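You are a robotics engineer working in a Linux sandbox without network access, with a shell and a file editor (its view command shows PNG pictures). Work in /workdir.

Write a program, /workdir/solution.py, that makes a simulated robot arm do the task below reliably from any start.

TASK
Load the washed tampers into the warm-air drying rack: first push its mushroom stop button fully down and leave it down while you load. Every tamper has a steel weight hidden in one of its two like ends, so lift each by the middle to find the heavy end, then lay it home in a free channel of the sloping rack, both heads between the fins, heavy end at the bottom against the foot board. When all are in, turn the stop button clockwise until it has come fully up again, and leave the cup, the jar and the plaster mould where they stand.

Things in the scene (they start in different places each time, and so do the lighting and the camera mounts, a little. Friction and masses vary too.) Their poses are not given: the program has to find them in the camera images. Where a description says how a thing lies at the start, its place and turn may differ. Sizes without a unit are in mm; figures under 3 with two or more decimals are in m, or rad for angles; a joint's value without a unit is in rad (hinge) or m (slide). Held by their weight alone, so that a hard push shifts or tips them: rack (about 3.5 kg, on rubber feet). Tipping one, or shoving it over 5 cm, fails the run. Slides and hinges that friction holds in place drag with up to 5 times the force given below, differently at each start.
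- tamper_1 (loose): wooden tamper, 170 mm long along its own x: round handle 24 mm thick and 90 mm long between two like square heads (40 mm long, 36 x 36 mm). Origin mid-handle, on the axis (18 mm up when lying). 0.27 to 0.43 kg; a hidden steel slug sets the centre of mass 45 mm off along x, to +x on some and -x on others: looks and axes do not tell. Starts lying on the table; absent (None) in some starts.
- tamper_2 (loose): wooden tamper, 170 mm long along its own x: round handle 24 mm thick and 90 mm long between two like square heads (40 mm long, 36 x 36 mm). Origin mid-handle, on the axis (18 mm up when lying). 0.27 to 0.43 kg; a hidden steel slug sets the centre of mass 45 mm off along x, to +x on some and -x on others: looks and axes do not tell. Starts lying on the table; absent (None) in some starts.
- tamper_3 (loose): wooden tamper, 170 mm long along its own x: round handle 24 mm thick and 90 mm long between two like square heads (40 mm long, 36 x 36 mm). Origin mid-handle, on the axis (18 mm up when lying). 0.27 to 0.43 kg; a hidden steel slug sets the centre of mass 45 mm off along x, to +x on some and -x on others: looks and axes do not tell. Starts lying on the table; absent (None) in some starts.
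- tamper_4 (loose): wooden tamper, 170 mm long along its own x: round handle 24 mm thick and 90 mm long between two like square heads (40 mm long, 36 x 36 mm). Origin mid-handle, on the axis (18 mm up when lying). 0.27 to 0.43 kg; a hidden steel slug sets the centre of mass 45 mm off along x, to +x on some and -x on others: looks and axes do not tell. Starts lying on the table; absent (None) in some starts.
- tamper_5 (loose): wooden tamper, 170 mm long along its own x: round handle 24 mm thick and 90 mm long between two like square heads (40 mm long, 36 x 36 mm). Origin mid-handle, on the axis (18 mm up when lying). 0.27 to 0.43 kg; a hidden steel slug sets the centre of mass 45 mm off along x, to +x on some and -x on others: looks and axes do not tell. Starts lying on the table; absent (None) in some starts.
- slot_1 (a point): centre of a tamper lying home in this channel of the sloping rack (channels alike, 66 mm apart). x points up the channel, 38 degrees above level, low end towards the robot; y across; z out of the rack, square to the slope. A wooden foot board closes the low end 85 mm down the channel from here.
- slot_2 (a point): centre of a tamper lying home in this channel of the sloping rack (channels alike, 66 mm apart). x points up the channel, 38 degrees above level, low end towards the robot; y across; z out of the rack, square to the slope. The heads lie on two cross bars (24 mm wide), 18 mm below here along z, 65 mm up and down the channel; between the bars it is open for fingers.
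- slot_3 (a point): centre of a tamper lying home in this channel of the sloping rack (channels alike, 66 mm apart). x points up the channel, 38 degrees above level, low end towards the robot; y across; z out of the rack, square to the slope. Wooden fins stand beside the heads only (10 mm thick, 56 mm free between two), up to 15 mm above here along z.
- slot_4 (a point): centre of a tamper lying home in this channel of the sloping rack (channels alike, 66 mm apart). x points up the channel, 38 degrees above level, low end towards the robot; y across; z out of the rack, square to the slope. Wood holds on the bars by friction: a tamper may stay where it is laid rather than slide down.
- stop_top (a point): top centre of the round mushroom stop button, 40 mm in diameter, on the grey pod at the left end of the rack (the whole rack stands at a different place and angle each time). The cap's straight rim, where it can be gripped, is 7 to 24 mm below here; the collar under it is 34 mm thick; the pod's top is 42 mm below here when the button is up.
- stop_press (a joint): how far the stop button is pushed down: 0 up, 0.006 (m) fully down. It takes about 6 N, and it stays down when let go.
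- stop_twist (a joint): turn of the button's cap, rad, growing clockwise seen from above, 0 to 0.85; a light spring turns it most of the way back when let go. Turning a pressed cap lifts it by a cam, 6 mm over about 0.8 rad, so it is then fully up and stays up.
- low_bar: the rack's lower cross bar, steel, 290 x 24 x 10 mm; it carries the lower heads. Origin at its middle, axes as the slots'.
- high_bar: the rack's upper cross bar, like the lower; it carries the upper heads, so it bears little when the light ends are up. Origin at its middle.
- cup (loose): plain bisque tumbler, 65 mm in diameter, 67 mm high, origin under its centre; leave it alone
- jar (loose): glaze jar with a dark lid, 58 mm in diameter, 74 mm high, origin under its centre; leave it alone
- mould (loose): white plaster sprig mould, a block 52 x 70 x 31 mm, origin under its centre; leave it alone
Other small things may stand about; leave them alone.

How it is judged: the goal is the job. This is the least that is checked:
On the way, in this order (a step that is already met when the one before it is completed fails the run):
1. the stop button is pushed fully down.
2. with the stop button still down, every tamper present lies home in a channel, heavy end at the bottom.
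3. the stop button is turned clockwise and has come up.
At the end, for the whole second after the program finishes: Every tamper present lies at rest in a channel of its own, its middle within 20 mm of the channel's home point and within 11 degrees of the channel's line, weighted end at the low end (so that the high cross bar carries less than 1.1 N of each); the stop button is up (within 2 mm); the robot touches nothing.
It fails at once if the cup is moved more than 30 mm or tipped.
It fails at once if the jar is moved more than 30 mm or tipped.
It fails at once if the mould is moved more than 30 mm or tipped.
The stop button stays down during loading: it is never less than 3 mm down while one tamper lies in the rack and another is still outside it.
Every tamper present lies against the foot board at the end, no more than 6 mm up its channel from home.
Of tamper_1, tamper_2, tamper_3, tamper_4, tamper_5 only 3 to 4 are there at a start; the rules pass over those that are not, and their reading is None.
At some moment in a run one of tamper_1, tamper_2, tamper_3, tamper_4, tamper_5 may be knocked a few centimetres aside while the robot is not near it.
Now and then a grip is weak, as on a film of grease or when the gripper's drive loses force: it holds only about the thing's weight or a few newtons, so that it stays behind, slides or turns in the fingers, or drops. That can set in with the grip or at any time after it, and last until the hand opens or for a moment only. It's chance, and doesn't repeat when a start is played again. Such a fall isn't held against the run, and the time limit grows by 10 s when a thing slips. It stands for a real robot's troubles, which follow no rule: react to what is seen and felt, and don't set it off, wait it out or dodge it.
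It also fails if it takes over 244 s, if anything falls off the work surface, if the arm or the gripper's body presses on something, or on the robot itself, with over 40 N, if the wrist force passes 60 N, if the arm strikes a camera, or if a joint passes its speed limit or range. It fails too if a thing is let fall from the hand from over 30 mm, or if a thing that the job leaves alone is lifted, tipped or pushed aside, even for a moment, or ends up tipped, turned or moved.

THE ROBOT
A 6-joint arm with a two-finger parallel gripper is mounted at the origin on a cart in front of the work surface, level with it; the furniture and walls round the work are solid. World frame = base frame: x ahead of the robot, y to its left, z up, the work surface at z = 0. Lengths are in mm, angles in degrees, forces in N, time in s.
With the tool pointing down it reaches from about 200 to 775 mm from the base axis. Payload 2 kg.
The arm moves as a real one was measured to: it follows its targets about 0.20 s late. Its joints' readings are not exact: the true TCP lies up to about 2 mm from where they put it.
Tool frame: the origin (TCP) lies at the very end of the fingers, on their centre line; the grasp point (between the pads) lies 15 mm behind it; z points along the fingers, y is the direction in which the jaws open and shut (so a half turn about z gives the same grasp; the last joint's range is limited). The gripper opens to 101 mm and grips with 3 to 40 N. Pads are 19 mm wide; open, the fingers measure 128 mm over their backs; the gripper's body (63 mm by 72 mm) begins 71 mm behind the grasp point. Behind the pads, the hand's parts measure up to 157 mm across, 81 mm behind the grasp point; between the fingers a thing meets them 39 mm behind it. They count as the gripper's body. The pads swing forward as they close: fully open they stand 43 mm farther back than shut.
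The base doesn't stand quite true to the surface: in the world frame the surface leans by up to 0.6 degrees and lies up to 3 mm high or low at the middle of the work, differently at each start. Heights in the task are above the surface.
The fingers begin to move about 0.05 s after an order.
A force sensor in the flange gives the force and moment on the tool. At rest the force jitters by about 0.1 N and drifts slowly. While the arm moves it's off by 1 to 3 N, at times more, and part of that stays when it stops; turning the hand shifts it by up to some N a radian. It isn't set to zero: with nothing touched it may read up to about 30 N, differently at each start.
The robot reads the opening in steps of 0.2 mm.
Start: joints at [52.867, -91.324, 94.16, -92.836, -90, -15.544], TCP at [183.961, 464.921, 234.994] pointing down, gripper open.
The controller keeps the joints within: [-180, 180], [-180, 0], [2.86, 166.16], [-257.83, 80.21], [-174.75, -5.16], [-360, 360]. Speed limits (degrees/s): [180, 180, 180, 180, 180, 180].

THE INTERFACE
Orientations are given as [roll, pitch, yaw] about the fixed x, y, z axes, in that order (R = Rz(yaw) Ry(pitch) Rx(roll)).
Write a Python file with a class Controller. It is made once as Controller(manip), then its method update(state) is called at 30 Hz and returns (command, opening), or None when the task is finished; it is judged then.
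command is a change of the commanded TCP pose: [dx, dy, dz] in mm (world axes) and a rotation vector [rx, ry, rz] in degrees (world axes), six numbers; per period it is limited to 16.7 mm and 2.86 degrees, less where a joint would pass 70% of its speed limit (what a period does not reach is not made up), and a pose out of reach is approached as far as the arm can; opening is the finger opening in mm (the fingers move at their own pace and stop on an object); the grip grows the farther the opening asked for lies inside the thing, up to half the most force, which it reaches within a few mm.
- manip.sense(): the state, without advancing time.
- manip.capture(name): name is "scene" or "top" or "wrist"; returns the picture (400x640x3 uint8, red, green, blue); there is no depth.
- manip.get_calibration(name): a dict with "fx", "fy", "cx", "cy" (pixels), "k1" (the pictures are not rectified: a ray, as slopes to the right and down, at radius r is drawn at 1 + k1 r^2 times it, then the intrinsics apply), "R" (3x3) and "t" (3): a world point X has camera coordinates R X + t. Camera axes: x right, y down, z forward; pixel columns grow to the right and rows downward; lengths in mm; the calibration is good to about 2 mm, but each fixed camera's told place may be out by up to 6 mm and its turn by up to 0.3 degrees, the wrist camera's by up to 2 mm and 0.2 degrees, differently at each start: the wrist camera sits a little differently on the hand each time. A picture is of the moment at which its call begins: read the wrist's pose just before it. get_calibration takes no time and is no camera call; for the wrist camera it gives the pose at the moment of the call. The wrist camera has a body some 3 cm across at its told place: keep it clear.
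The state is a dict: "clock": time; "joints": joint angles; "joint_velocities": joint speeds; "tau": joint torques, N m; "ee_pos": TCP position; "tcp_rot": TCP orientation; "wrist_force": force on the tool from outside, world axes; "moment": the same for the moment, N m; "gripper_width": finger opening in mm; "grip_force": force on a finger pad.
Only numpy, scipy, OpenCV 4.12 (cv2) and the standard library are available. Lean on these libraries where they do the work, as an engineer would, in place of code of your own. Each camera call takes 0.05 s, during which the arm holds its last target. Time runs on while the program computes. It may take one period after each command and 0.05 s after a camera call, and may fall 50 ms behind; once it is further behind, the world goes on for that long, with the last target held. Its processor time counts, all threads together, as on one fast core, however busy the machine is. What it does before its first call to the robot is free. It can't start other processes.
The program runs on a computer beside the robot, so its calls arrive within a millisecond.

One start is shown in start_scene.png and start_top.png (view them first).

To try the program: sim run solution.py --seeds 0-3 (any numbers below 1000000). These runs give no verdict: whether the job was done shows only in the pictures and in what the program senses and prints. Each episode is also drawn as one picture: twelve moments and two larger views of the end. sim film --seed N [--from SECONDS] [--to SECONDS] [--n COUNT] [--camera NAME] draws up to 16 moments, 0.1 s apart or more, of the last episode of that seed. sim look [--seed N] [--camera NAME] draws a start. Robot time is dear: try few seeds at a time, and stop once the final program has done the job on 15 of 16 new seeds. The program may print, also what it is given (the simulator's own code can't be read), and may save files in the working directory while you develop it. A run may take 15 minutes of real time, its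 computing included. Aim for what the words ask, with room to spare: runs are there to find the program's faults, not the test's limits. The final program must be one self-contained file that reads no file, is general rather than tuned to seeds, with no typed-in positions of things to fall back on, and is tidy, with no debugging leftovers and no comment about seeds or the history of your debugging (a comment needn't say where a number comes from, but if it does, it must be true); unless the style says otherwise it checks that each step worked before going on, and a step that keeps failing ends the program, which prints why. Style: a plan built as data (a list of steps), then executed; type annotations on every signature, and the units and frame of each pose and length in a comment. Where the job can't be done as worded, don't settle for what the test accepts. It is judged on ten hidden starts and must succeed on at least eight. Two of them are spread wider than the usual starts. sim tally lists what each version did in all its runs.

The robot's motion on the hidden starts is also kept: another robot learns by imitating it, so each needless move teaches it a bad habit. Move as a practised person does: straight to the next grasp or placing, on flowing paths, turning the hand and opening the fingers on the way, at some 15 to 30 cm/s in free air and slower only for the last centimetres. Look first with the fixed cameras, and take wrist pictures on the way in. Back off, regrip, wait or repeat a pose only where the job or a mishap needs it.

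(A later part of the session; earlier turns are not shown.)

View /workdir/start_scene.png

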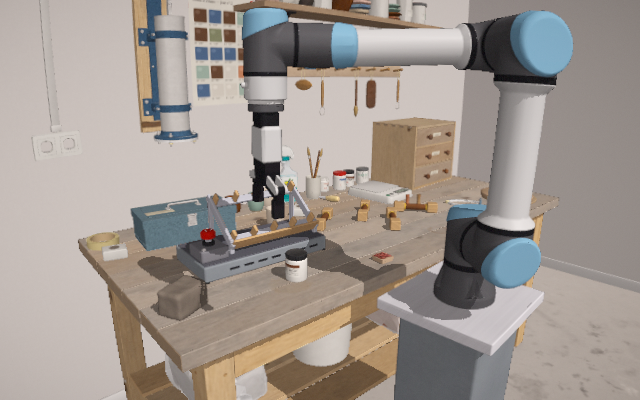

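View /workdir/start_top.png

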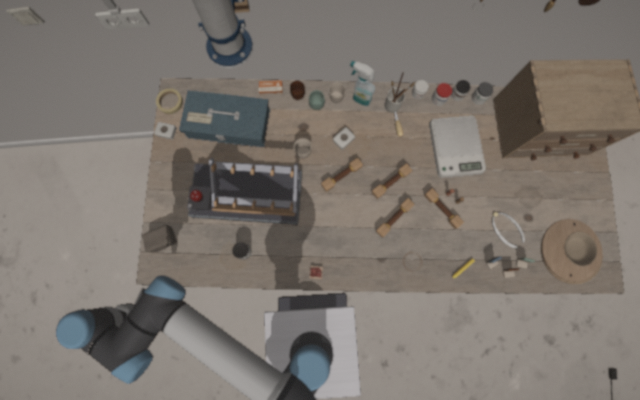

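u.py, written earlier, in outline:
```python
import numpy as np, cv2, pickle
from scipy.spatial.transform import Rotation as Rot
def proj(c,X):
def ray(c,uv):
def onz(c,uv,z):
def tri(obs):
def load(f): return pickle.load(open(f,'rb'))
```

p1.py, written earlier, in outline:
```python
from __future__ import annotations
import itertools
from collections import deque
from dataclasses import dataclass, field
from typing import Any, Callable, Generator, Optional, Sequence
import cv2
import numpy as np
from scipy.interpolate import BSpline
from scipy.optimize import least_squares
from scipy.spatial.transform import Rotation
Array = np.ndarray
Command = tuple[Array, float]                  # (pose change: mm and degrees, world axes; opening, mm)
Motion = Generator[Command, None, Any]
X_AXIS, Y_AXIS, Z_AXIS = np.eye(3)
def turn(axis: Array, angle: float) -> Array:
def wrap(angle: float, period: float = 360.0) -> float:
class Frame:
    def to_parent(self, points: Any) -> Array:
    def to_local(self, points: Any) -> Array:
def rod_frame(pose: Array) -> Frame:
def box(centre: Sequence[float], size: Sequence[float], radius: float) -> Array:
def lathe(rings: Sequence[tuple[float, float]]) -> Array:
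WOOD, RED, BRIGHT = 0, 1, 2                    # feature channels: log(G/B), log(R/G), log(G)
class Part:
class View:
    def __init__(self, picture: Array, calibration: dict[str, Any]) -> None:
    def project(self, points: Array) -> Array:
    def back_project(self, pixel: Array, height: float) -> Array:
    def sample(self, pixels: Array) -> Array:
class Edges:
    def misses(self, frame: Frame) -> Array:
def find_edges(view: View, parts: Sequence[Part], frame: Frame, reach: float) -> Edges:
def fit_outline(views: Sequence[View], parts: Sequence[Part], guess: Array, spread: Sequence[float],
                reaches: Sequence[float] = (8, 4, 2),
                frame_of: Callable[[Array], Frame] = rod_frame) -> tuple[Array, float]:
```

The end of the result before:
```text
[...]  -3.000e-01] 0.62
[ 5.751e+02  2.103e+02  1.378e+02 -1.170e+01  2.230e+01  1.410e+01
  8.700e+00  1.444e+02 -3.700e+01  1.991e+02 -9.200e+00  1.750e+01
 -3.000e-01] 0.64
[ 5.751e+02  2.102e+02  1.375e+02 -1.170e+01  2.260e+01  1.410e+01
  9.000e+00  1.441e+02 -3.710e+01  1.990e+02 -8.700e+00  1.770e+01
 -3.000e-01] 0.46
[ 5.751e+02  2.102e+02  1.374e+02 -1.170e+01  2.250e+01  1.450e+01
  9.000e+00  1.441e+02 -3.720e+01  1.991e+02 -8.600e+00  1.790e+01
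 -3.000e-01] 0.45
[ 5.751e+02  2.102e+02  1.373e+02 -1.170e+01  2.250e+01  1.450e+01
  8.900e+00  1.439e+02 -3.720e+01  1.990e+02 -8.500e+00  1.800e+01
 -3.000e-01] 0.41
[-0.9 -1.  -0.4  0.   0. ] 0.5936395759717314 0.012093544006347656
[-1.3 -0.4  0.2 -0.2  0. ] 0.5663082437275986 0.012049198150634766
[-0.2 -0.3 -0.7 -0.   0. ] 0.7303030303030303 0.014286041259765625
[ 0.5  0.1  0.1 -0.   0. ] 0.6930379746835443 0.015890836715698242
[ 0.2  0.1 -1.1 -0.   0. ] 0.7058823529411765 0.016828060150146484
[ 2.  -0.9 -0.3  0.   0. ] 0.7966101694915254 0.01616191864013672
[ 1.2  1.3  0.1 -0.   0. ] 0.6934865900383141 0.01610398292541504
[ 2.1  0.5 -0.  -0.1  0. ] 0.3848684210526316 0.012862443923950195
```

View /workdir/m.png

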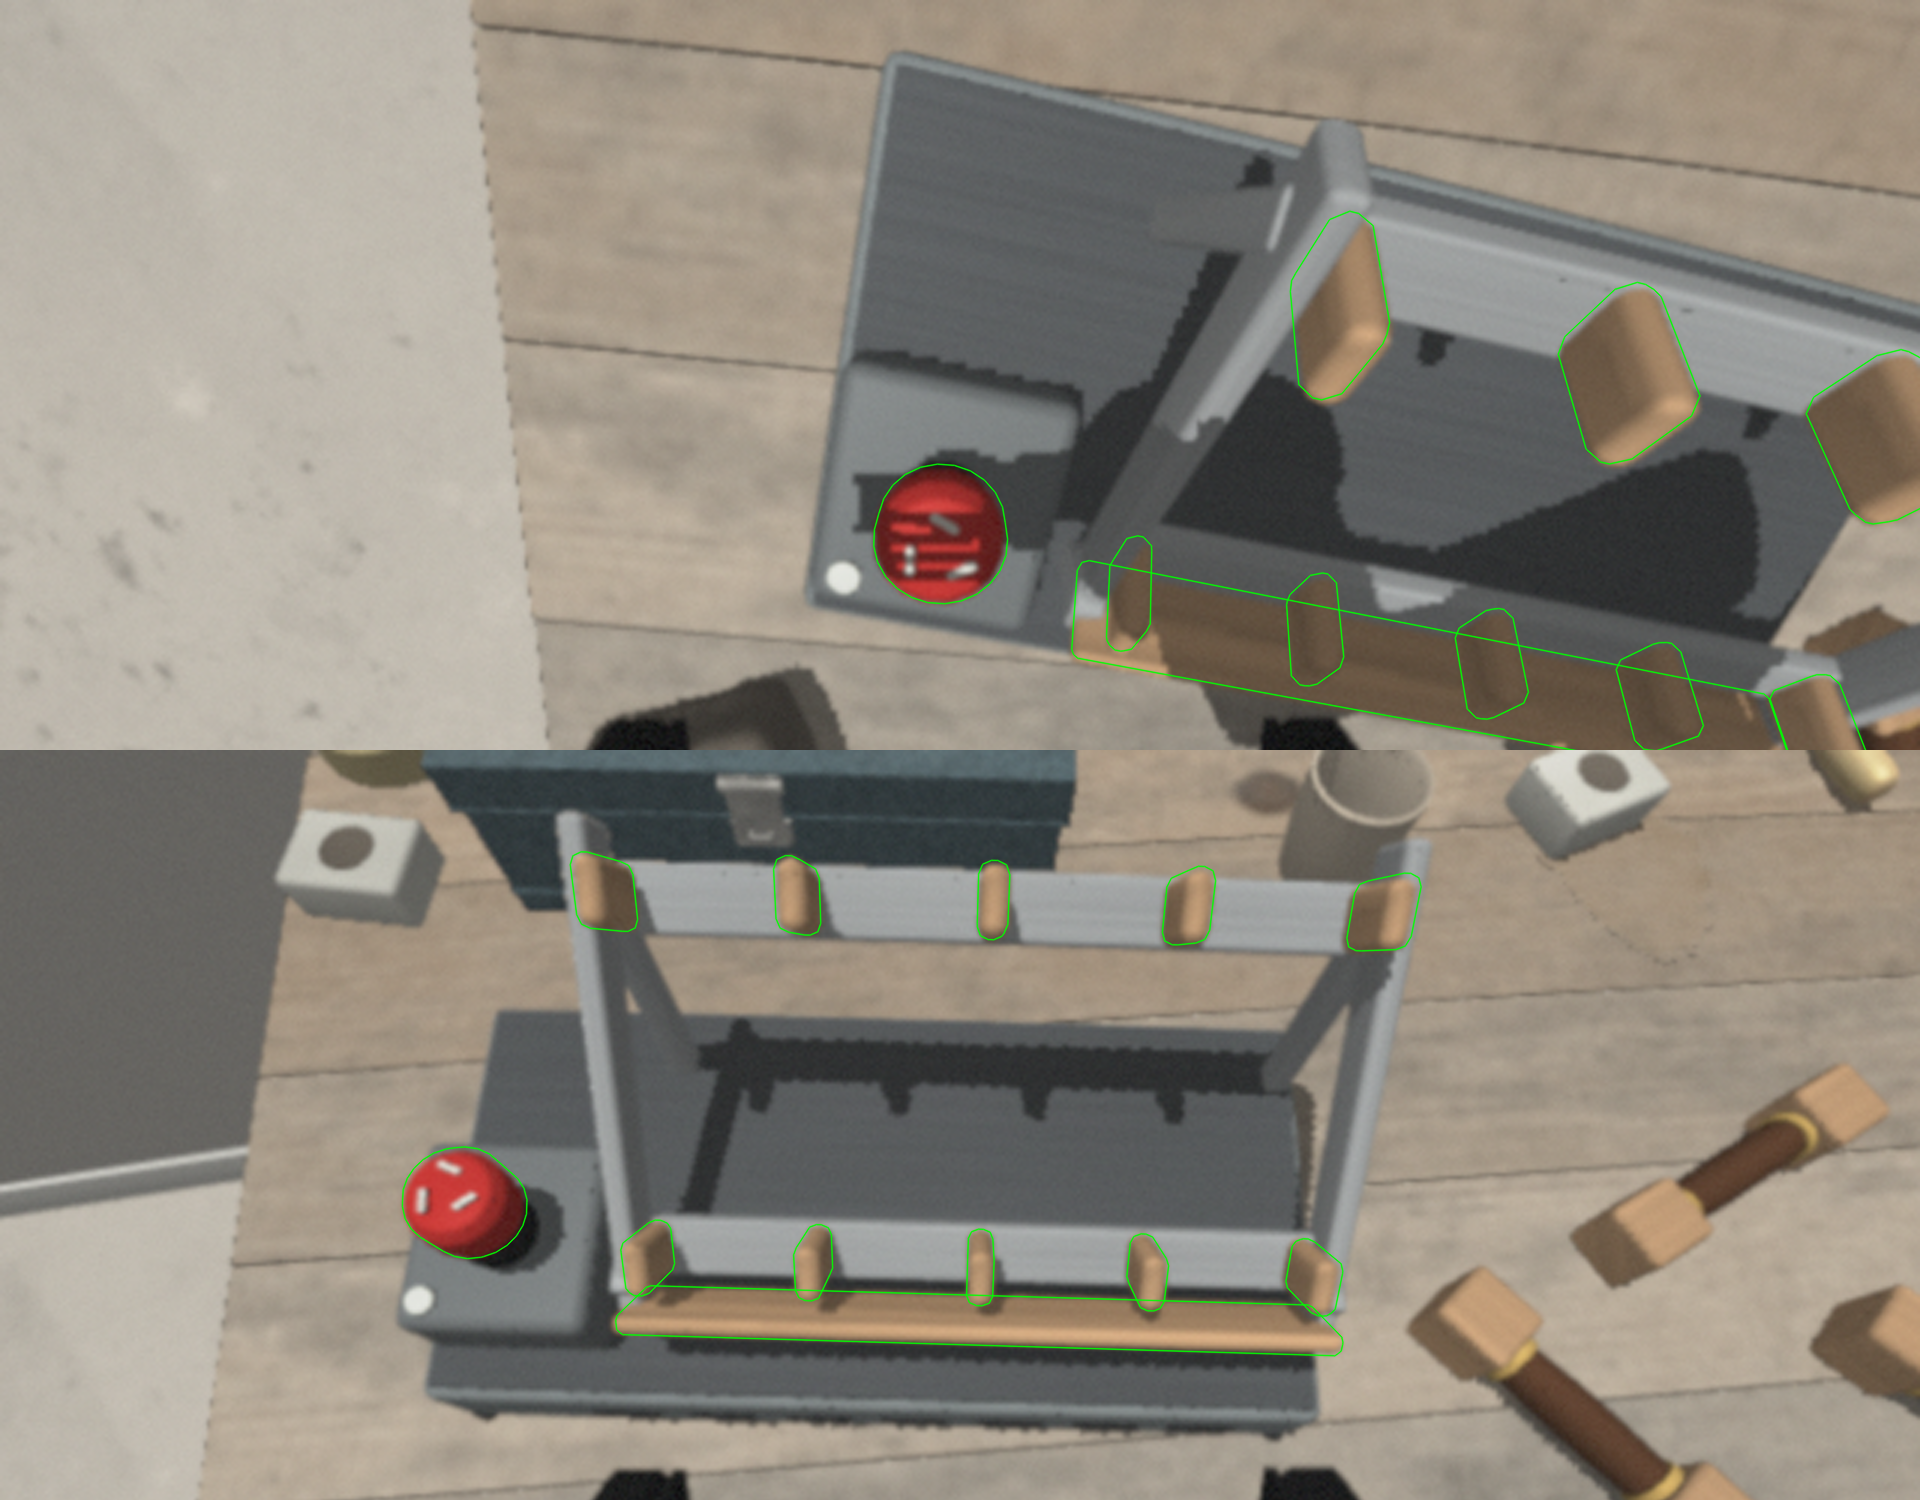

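```bash
cd /workdir; cat > t2.py <<'E'
from u import *
from p1 import *
log,P=load('data/e1.pk')
a=lambda u,v:(P[11][1],np.array([110+u/4,v/4]));b=lambda u,v:(P[9][1],np.array([120+u/4,(v-960)/4]))
c=lambda u,v:(P[5][1],np.array([u/3,v/3]))
pose=np.array([575.1,210.2,137.3,-11.7,38]);S=rod_frame(pose);L=rod_frame(pose*[1,1,1,1,0])
for n,o in dict(railR=[a(1450,128),b(1568,1275)],railL=[a(318,92),b(125,1232),c(1345,200)],baseFL=[a(222,348),b(35,1140),c(890,55)],lamp=[a(117,733),c(843,578)],podNL=[a(92,765),c(806,598)],podFL=[a(138,528),b(48,1472),c(848,362)]).items():
    X,r=tri(o);print(n,X.round(),L.to_local(X).round(),S.to_local(X).round(),r)
for o in (a(1316,885),a(130,860),b(1333,1180),a(1260,915)): print(L.to_local(onz(*o,45)).round(),L.to_local(onz(*o,0)).round())
I=[p[0][180:,100:550,::-1] for p in P[-6:]]
cv2.imwrite('m.png',cv2.resize(np.vstack([np.hstack(I[:3]),np.hstack(I[3:])]),None,fx=1.4,fy=1.4))
E
python3 t2.py
```

View /workdir/m.png

```text
railR [617.  55. 185.] [  72. -144.   48.] [  86. -144.   -7.] [array([ 0.7, -0.2]), array([-0.9, -0. ])]
railL [673. 335. 189.] [ 70. 142.  52.] [ 87. 142.  -2.] [array([-0.2, -0.3]), array([1. , 1.5]), array([ 0.2, -1.9])]
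baseFL [717. 429.  47.] [ 95. 243. -91.] [  19.  243. -130.] [array([ 0.9, -0.1]), array([-0.2,  1.3]), array([-0.6, -1.3])]
lamp [553. 447.  88.] [-70. 227. -49.] [-85. 227.   4.] [array([-0.,  0.]), array([ 0., -0.])]
podNL [545. 459.  84.] [-80. 237. -53.] [-95. 237.   8.] [array([-1.8,  0.8]), array([ 1.7, -1. ])]
podFL [626. 443.  82.] [  2. 238. -56.] [-32. 238. -45.] [array([ 0.3, -0.2]), array([0.1, 0.4]), array([-0.3, -0.3])]
[ -98. -152.  -92.] [ -89. -170. -137.]
[-101.  243.  -92.] [ -93.  272. -137.]
[  96. -152.  -92.] [  99. -171. -137.]
[-108. -132.  -92.] [-101. -149. -137.]
```

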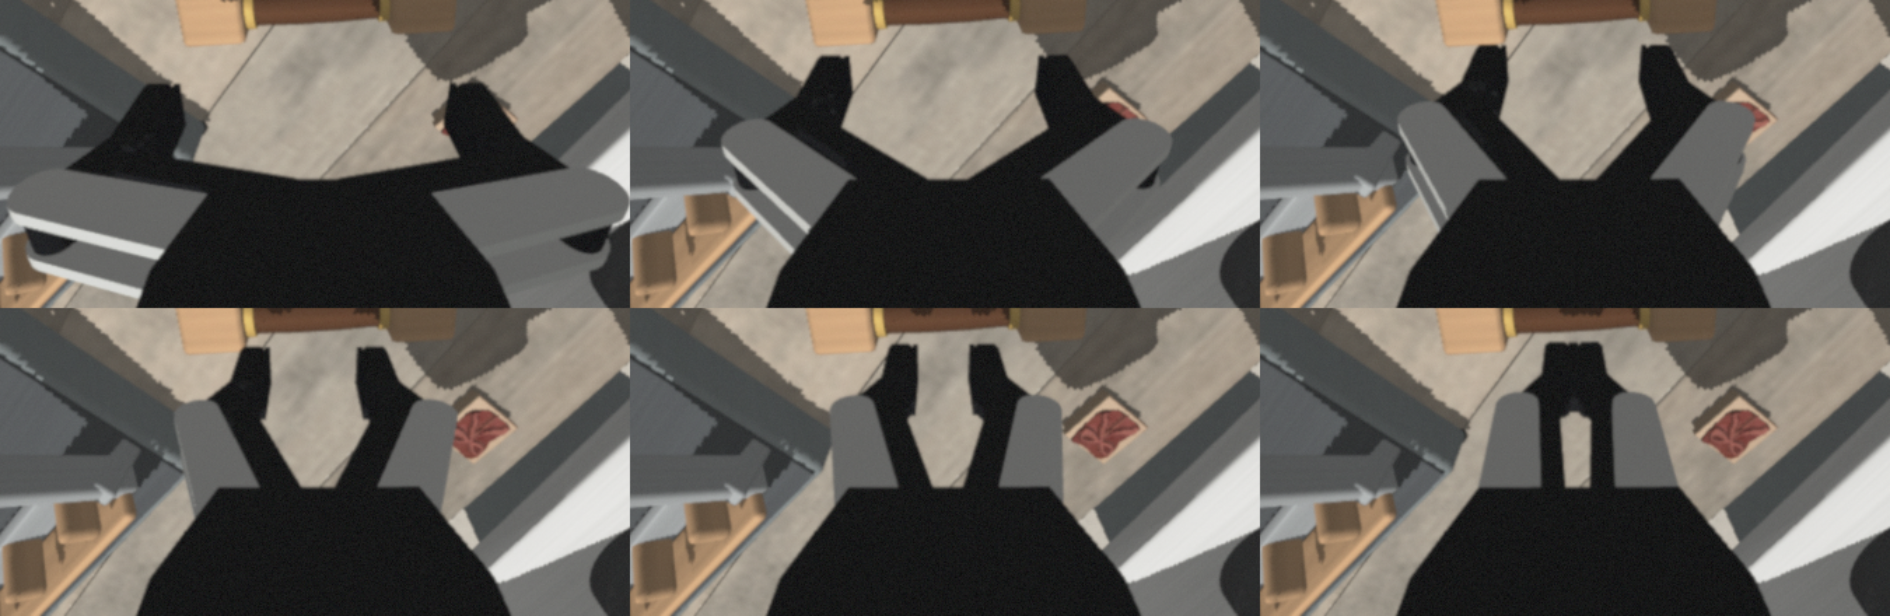

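```bash
cd /workdir; cat > p2.py <<'E'

# ------------------------------------------------------------------------------------------ the things

SLOPE = 38.0                                   # degrees, rise of the channels
HOME_HEIGHT = 138.0                            # mm, the slope frame's origin above the table
CHANNELS = (99.0, 33.0, -33.0, -99.0)          # mm, slope y of the home points
FINS = (-132.0, -66.0, 0.0, 66.0, 132.0)       # mm, slope y
BUTTON = np.array([-37.0, 199.0, -9.5])        # mm, top of the raised cap, in the slope frame laid level
BUTTON_TRAVEL = 6.0                            # mm
AXIS_HEIGHT = 18.0                             # mm, a lying tamper's axis above what it lies on

CAP = Part(lathe([(19, -24), (20, -22), (20, -7), (17.5, -3), (12, -0.6)]), RED)   # origin at its top, z up
RACK_WOOD = [Part(box((x, y, -1), (22.5, 10, 35), 4)) for x in (-65, 65) for y in FINS]   # slope frame
RACK_WOOD.append(Part(box((-89.5, 0, -5), (9, 288, 37), 3)))
RACK = [*RACK_WOOD, Part((CAP.points + BUTTON) @ turn(Y_AXIS, -SLOPE), RED)]

TAMPER = [Part(box((x, 0, 0), (40, 36, 36), 2.5)) for x in (-65, 65)]                     # tamper frame
TAMPER.append(Part(lathe([(12, -45), (12, 45)])[:, [2, 0, 1]]))
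TAMPER.extend(Part(lathe([(14.5, x - 2.5), (14.5, x + 2.5)])[:, [2, 0, 1]], traced=False) for x in (-43, 43))
TAMPER_CORNERS = np.array(list(itertools.product((-85, -45, 0, 45, 85), (-18, 18), (-18, 18))), float)
TAMPER_PROBES = np.array(                      # mm, tamper frame: 4 in each head, 4 in the handle, 10 beside
    [(s * x, y, 0) for s in (-1, 1) for x in (54, 77) for y in (-10, 10)]
    + [(x, 0, 0) for x in (-31, -12, 12, 31)]
    + [(x, s * y, 0) for x, y in ((-65, 31), (-22, 22), (0, 22), (22, 22), (65, 31)) for s in (-1, 1)], float)
LIKE_A_TAMPER = 0.03                           # least likeness that counts as a tamper


def level(rack: Array) -> Frame:
    """The slope frame of a rack pose, laid level."""
    return Frame(turn(Z_AXIS, rack[3]), rack[:3])


def rack_distance(rack: Array, points: Array) -> Array:
    """A lower bound (mm) on the distance of world points from the rack with its load."""
    x, y, z = np.moveaxis(level(rack).to_local(points), -1, 0)
    out = z * np.cos(np.radians(SLOPE)) - x * np.sin(np.radians(SLOPE))
    shelf = np.max([out - 18, np.abs(y) - 148, np.abs(x) - 88, z - 67], axis=0)
    base = np.max([z + 92, np.abs(y - 45) - 198, np.abs(x) - 100], axis=0)
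    pod = np.max([z - BUTTON[2], np.abs(y - BUTTON[1]) - 40, np.abs(x - BUTTON[0]) - 42], axis=0)
    return np.min([shelf, base, pod], axis=0)


def find_rack(top: View) -> Optional[Array]:
    """The rack's pose (world) from the top picture: a red cap with the rows of fins beside it."""
    red = top.features[..., RED]
    _, _, stats, centres = cv2.connectedComponentsWithStats((red > np.median(red) + 0.45).astype(np.uint8))
    probes = np.array([(x, y + gap, 8) for gap in (0, 33) for x in (-65, 65) for y in FINS[:-1]]
                      + [(x, y, z) for x, z in ((-89, 0), (0, -20)) for y in np.linspace(-130, 130, 8)])
    signs = np.repeat([1, -1, 1, -1], 8) / 16
    best, best_score = None, 0.06
    for centre in centres[1:][stats[1:, cv2.CC_STAT_AREA] > 40]:
        cap = top.back_project(centre, HOME_HEIGHT + BUTTON[2] - 10)
        poses = np.array([[*(cap - turn(Z_AXIS, yaw) @ (BUTTON - 10 * Z_AXIS)), yaw, SLOPE]
                          for yaw in np.arange(-90, 90, 1.5)])
        scores = top.sample(top.project(placed(poses, probes)))[..., WOOD] @ signs
        if scores.max() > best_score:
            best, best_score = poses[scores.argmax()], scores.max()
    return None if best is None else fit_outline([top], RACK, best, (10, 10, 0, 3, 0), (10, 6))[0]


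def placed(poses: Array, points: Array) -> Array:
    """The points (mm, own frame) of a thing at each of many poses (as for rod_frame): n x m x 3."""
    heading, rise = np.radians(poses[:, 3]), np.radians(poses[:, 4])
    ahead = np.c_[np.cos(heading) * np.cos(rise), np.sin(heading) * np.cos(rise), np.sin(rise)]
    across = np.c_[-np.sin(heading), np.cos(heading), 0 * rise]
    return points @ np.stack([ahead, across, np.cross(ahead, across)], axis=1) + poses[:, None, :3]


def likeness(view: View, probes: Array) -> Array:
    """How much the picture looks like a tamper at each set of placed TAMPER_PROBES (mm, world)."""
    seen = view.sample(view.project(probes))
    known = seen[..., BRIGHT] > 2.0
    groups = np.eye(4, dtype=np.float32)[np.repeat([0, 1, 2, 3], [4, 4, 4, 10])]
    counts = known @ groups
    wood, red, bright = ((seen[..., k] * known) @ groups / np.maximum(counts, 1e-3) for k in range(3))
    heads = counts[:, :2] >= 2
    colour = np.minimum(np.where(heads, wood[:, :2], 9).min(1), wood[:, 2]) - wood[:, 3]
    dark_handle = (bright[:, :2] * heads).sum(1) / np.maximum(heads.sum(1), 1) - bright[:, 2]
    visible = heads.any(1) & (counts[:, 2] >= 1) & (counts[:, 3] >= 2) & (red[:, 2] > red[:, 3] + 0.03)
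    return visible * np.clip(colour, 0, 0.3) * np.clip(dark_handle, 0, 1.2) * (0.6 + 0.2 * heads.sum(1))


def lying_tampers(view: View, centre: Array, half_size: Sequence[float]) -> list[Array]:
    """Poses (world) of tampers lying flat within `half_size` (mm, x and y) of `centre`, likeliest first."""
    x, y = np.meshgrid(*(np.arange(c - h, c + h + 1, 6.0) for c, h in zip(centre, half_size)))
    spots = np.dstack([x, y, np.full_like(x, centre[2])])
    seen = view.sample(view.project(spots))
    known = seen[..., BRIGHT] > 2.0
    if not known.any():
        return []
    usual = np.median(seen[known], axis=0)
    handle = np.minimum(seen[..., WOOD] - usual[WOOD], seen[..., RED] - usual[RED])
    handle[~known | (seen[..., BRIGHT] > usual[BRIGHT] - 0.25)] = 0
    spots = spots[handle > max(0.05, np.sort(handle, axis=None)[-600:][0])]
    headings = np.arange(0, 180, 7.5)
    poses = np.c_[np.repeat(spots, len(headings), axis=0), np.tile(headings, len(spots))]
    poses = np.c_[poses, np.zeros(len(poses))]
    scores = likeness(view, placed(poses, TAMPER_PROBES)) if len(poses) else np.zeros(1)
    found, least = [], max(LIKE_A_TAMPER, 0.35 * scores.max())
    while scores.max() > least:
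        found.append(poses[scores.argmax()])
        offset = np.abs(rod_frame(found[-1]).to_local(poses[:, :3]))
        scores[(offset[:, 0] < 110) & (offset[:, 1] < 27)] = 0
    return found

E
cat > t3.py <<'E'
from u import *
exec(open('p1.py').read()+open('p2.py').read())
import time
def draw(v,im,parts,fr,k):
    for p in parts:
        h=cv2.convexHull((v.project(fr.to_parent(p.points))*k+(k-1)/2).astype('float32'))
        cv2.polylines(im,[np.round(h*8).astype('int32')],True,(0,255,0),1,cv2.LINE_AA,3)
I=[]
for i in range(12):
    d=load(f'data/s{i}.pk');t=time.time();v=View(*d['top']);t0=time.time();r=find_rack(v);t1=time.time();T=lying_tampers(v,np.array([500,0,22.]),(330,600));t2=time.time()
    F=[fit_outline([v],TAMPER,p,(10,10,0,8,0),(10,6)) for p in T];t3=time.time()
    print(i,r.round(),likeness(v,placed(np.array(T),TAMPER_PROBES)).round(3),[round(f[1],2) for f in F],np.round([t0-t,t1-t0,t2-t1,t3-t2],3),[(f[0]-p)[[0,1,3]].round().tolist() for f,p in zip(F,T)])
    im=cv2.resize(d['top'][0][...,::-1],None,fx=2,fy=2);draw(v,im,RACK,rod_frame(r),2)
    for f in F: draw(v,im,TAMPER[:3],rod_frame(f[0]),2)
    I.append(im[200:580,290:930])
cv2.imwrite('m.png',np.vstack([np.hstack(I[3*k:3*k+3]) for k in range(4)]))
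log,P=load('data/e1.pk')
for i in (17,18,19,21,23,24):
    v=View(*P[i][:2]);T=lying_tampers(v,np.array([434,-55,18.]),(60,60));print(i,T,likeness(v,placed(np.array(T),TAMPER_PROBES)),fit_outline([v],TAMPER,T[0],(8,8,4,6,0)))
E
OMP_NUM_THREADS=1 python3 t3.py
```

View /workdir/m.png

```text
0 [581. 210. 138. -12.  38.] [0.114 0.107 0.098 0.093] [0.56, 0.66, 0.66, 0.62] [0.012 0.022 0.029 0.028] [[1.0, -1.0, 0.0], [3.0, 3.0, 2.0], [1.0, 3.0, -1.0], [-1.0, -2.0, 3.0]]
1 [534. 179. 138.   2.  38.] [0.134 0.121 0.11  0.109] [0.68, 0.68, 0.58, 0.72] [0.007 0.02  0.025 0.028] [[-0.0, 3.0, 0.0], [2.0, -2.0, 1.0], [3.0, -3.0, 2.0], [-1.0, -3.0, -2.0]]
2 [570. 149. 138.  10.  38.] [0.164 0.16  0.156 0.145] [0.78, 0.65, 0.73, 0.61] [0.005 0.014 0.022 0.019] [[3.0, 2.0, 3.0], [2.0, 2.0, -0.0], [2.0, 0.0, -3.0], [2.0, -1.0, 2.0]]
3 [573. 181. 138. -10.  38.] [0.141 0.13  0.125 0.123] [0.72, 0.75, 0.79, 0.68] [0.004 0.014 0.025 0.019] [[-3.0, 4.0, -2.0], [-3.0, 2.0, 1.0], [2.0, 1.0, -1.0], [-3.0, -2.0, 3.0]]
4 [563. 130. 138. -10.  38.] [0.11  0.099 0.096 0.092] [0.6, 0.6, 0.65, 0.5] [0.003 0.014 0.023 0.019] [[2.0, 3.0, 1.0], [-0.0, 1.0, -3.0], [-3.0, -1.0, -2.0], [0.0, -1.0, 0.0]]
5 [603. 179. 138.  -6.  38.] [0.132 0.128 0.114 0.112] [0.59, 0.69, 0.56, 0.7] [0.004 0.014 0.021 0.019] [[-1.0, 1.0, 0.0], [-2.0, 1.0, 2.0], [-1.0, -4.0, 3.0], [-3.0, -1.0, -3.0]]
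6 [493. 174. 138.  -3.  38.] [0.094 0.093 0.089] [0.72, 0.71, 0.66] [0.004 0.014 0.012 0.014] [[1.0, 5.0, 1.0], [1.0, 2.0, 1.0], [1.0, 2.0, 2.0]]
7 [502. 178. 138.  -6.  38.] [0.147 0.134 0.134] [0.63, 0.66, 0.56] [0.003 0.014 0.02  0.014] [[-2.0, -2.0, 3.0], [2.0, -4.0, 0.0], [-3.0, 2.0, -3.0]]
8 [457. 127. 138.   7.  38.] [0.132 0.128 0.123 0.119] [0.46, 0.59, 0.73, 0.76] [0.004 0.014 0.018 0.019] [[3.0, -2.0, 0.0], [-1.0, 2.0, -3.0], [2.0, 2.0, 3.0], [2.0, 2.0, 2.0]]
9 [611.  72. 138.  -8.  38.] [0.11  0.106 0.089] [0.59, 0.65, 0.75] [0.003 0.014 0.013 0.014] [[-2.0, 1.0, -1.0], [-2.0, 1.0, 2.0], [0.0, 3.0, 3.0]]
10 [624. 184. 138.   6.  38.] [0.138 0.133 0.13 ] [0.83, 0.84, 0.76] [0.003 0.014 0.022 0.015] [[3.0, 2.0, 0.0], [1.0, -2.0, -2.0], [-0.0, 1.0, -3.0]]
11 [513.  65. 138. -11.  38.] [0.135 0.132 0.12  0.115] [0.78, 0.68, 0.74, 0.66] [0.004 0.015 0.023 0.02 ] [[-0.0, -2.0, -2.0], [-2.0, 2.0, 1.0], [-3.0, -0.0, -2.0], [2.0, 1.0, -2.0]]
17 [array([428. , -49. ,  18. ,  37.5,   0. ])] [0.09852196] (array([429.21907241, -53.5197976 ,  19.01577573,  33.78234762,
         0.        ]), 0.5688073394495413)
18 [array([434. , -49. ,  18. ,  37.5,   0. ])] [0.08491188] (array([429.23634075, -53.36097933,  19.26621536,  33.79922105,
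         0.        ]), 0.5892857142857143)
19 [array([434. , -49. ,  18. ,  37.5,   0. ])] [0.08097788] (array([429.12259956, -53.62821085,  19.77803623,  33.77123158,
         0.        ]), 0.7079646017699115)
21 [array([434. , -49. ,  18. ,  37.5,   0. ])] [0.0916212] (array([429.06308711, -53.57621622,  19.69387421,  33.73302889,
         0.        ]), 0.6637168141592921)
23 [array([434. , -49. ,  18. ,  37.5,   0. ])] [0.10923816] (array([429.11943761, -53.63245897,  19.8498654 ,  33.80105481,
         0.        ]), 0.6991150442477876)
24 [array([434. , -49. ,  18. ,  37.5,   0. ])] [0.0958528] (array([429.15943184, -53.64294685,  19.8496393 ,  33.7815618 ,
         0.        ]), 0.7256637168141593)
```

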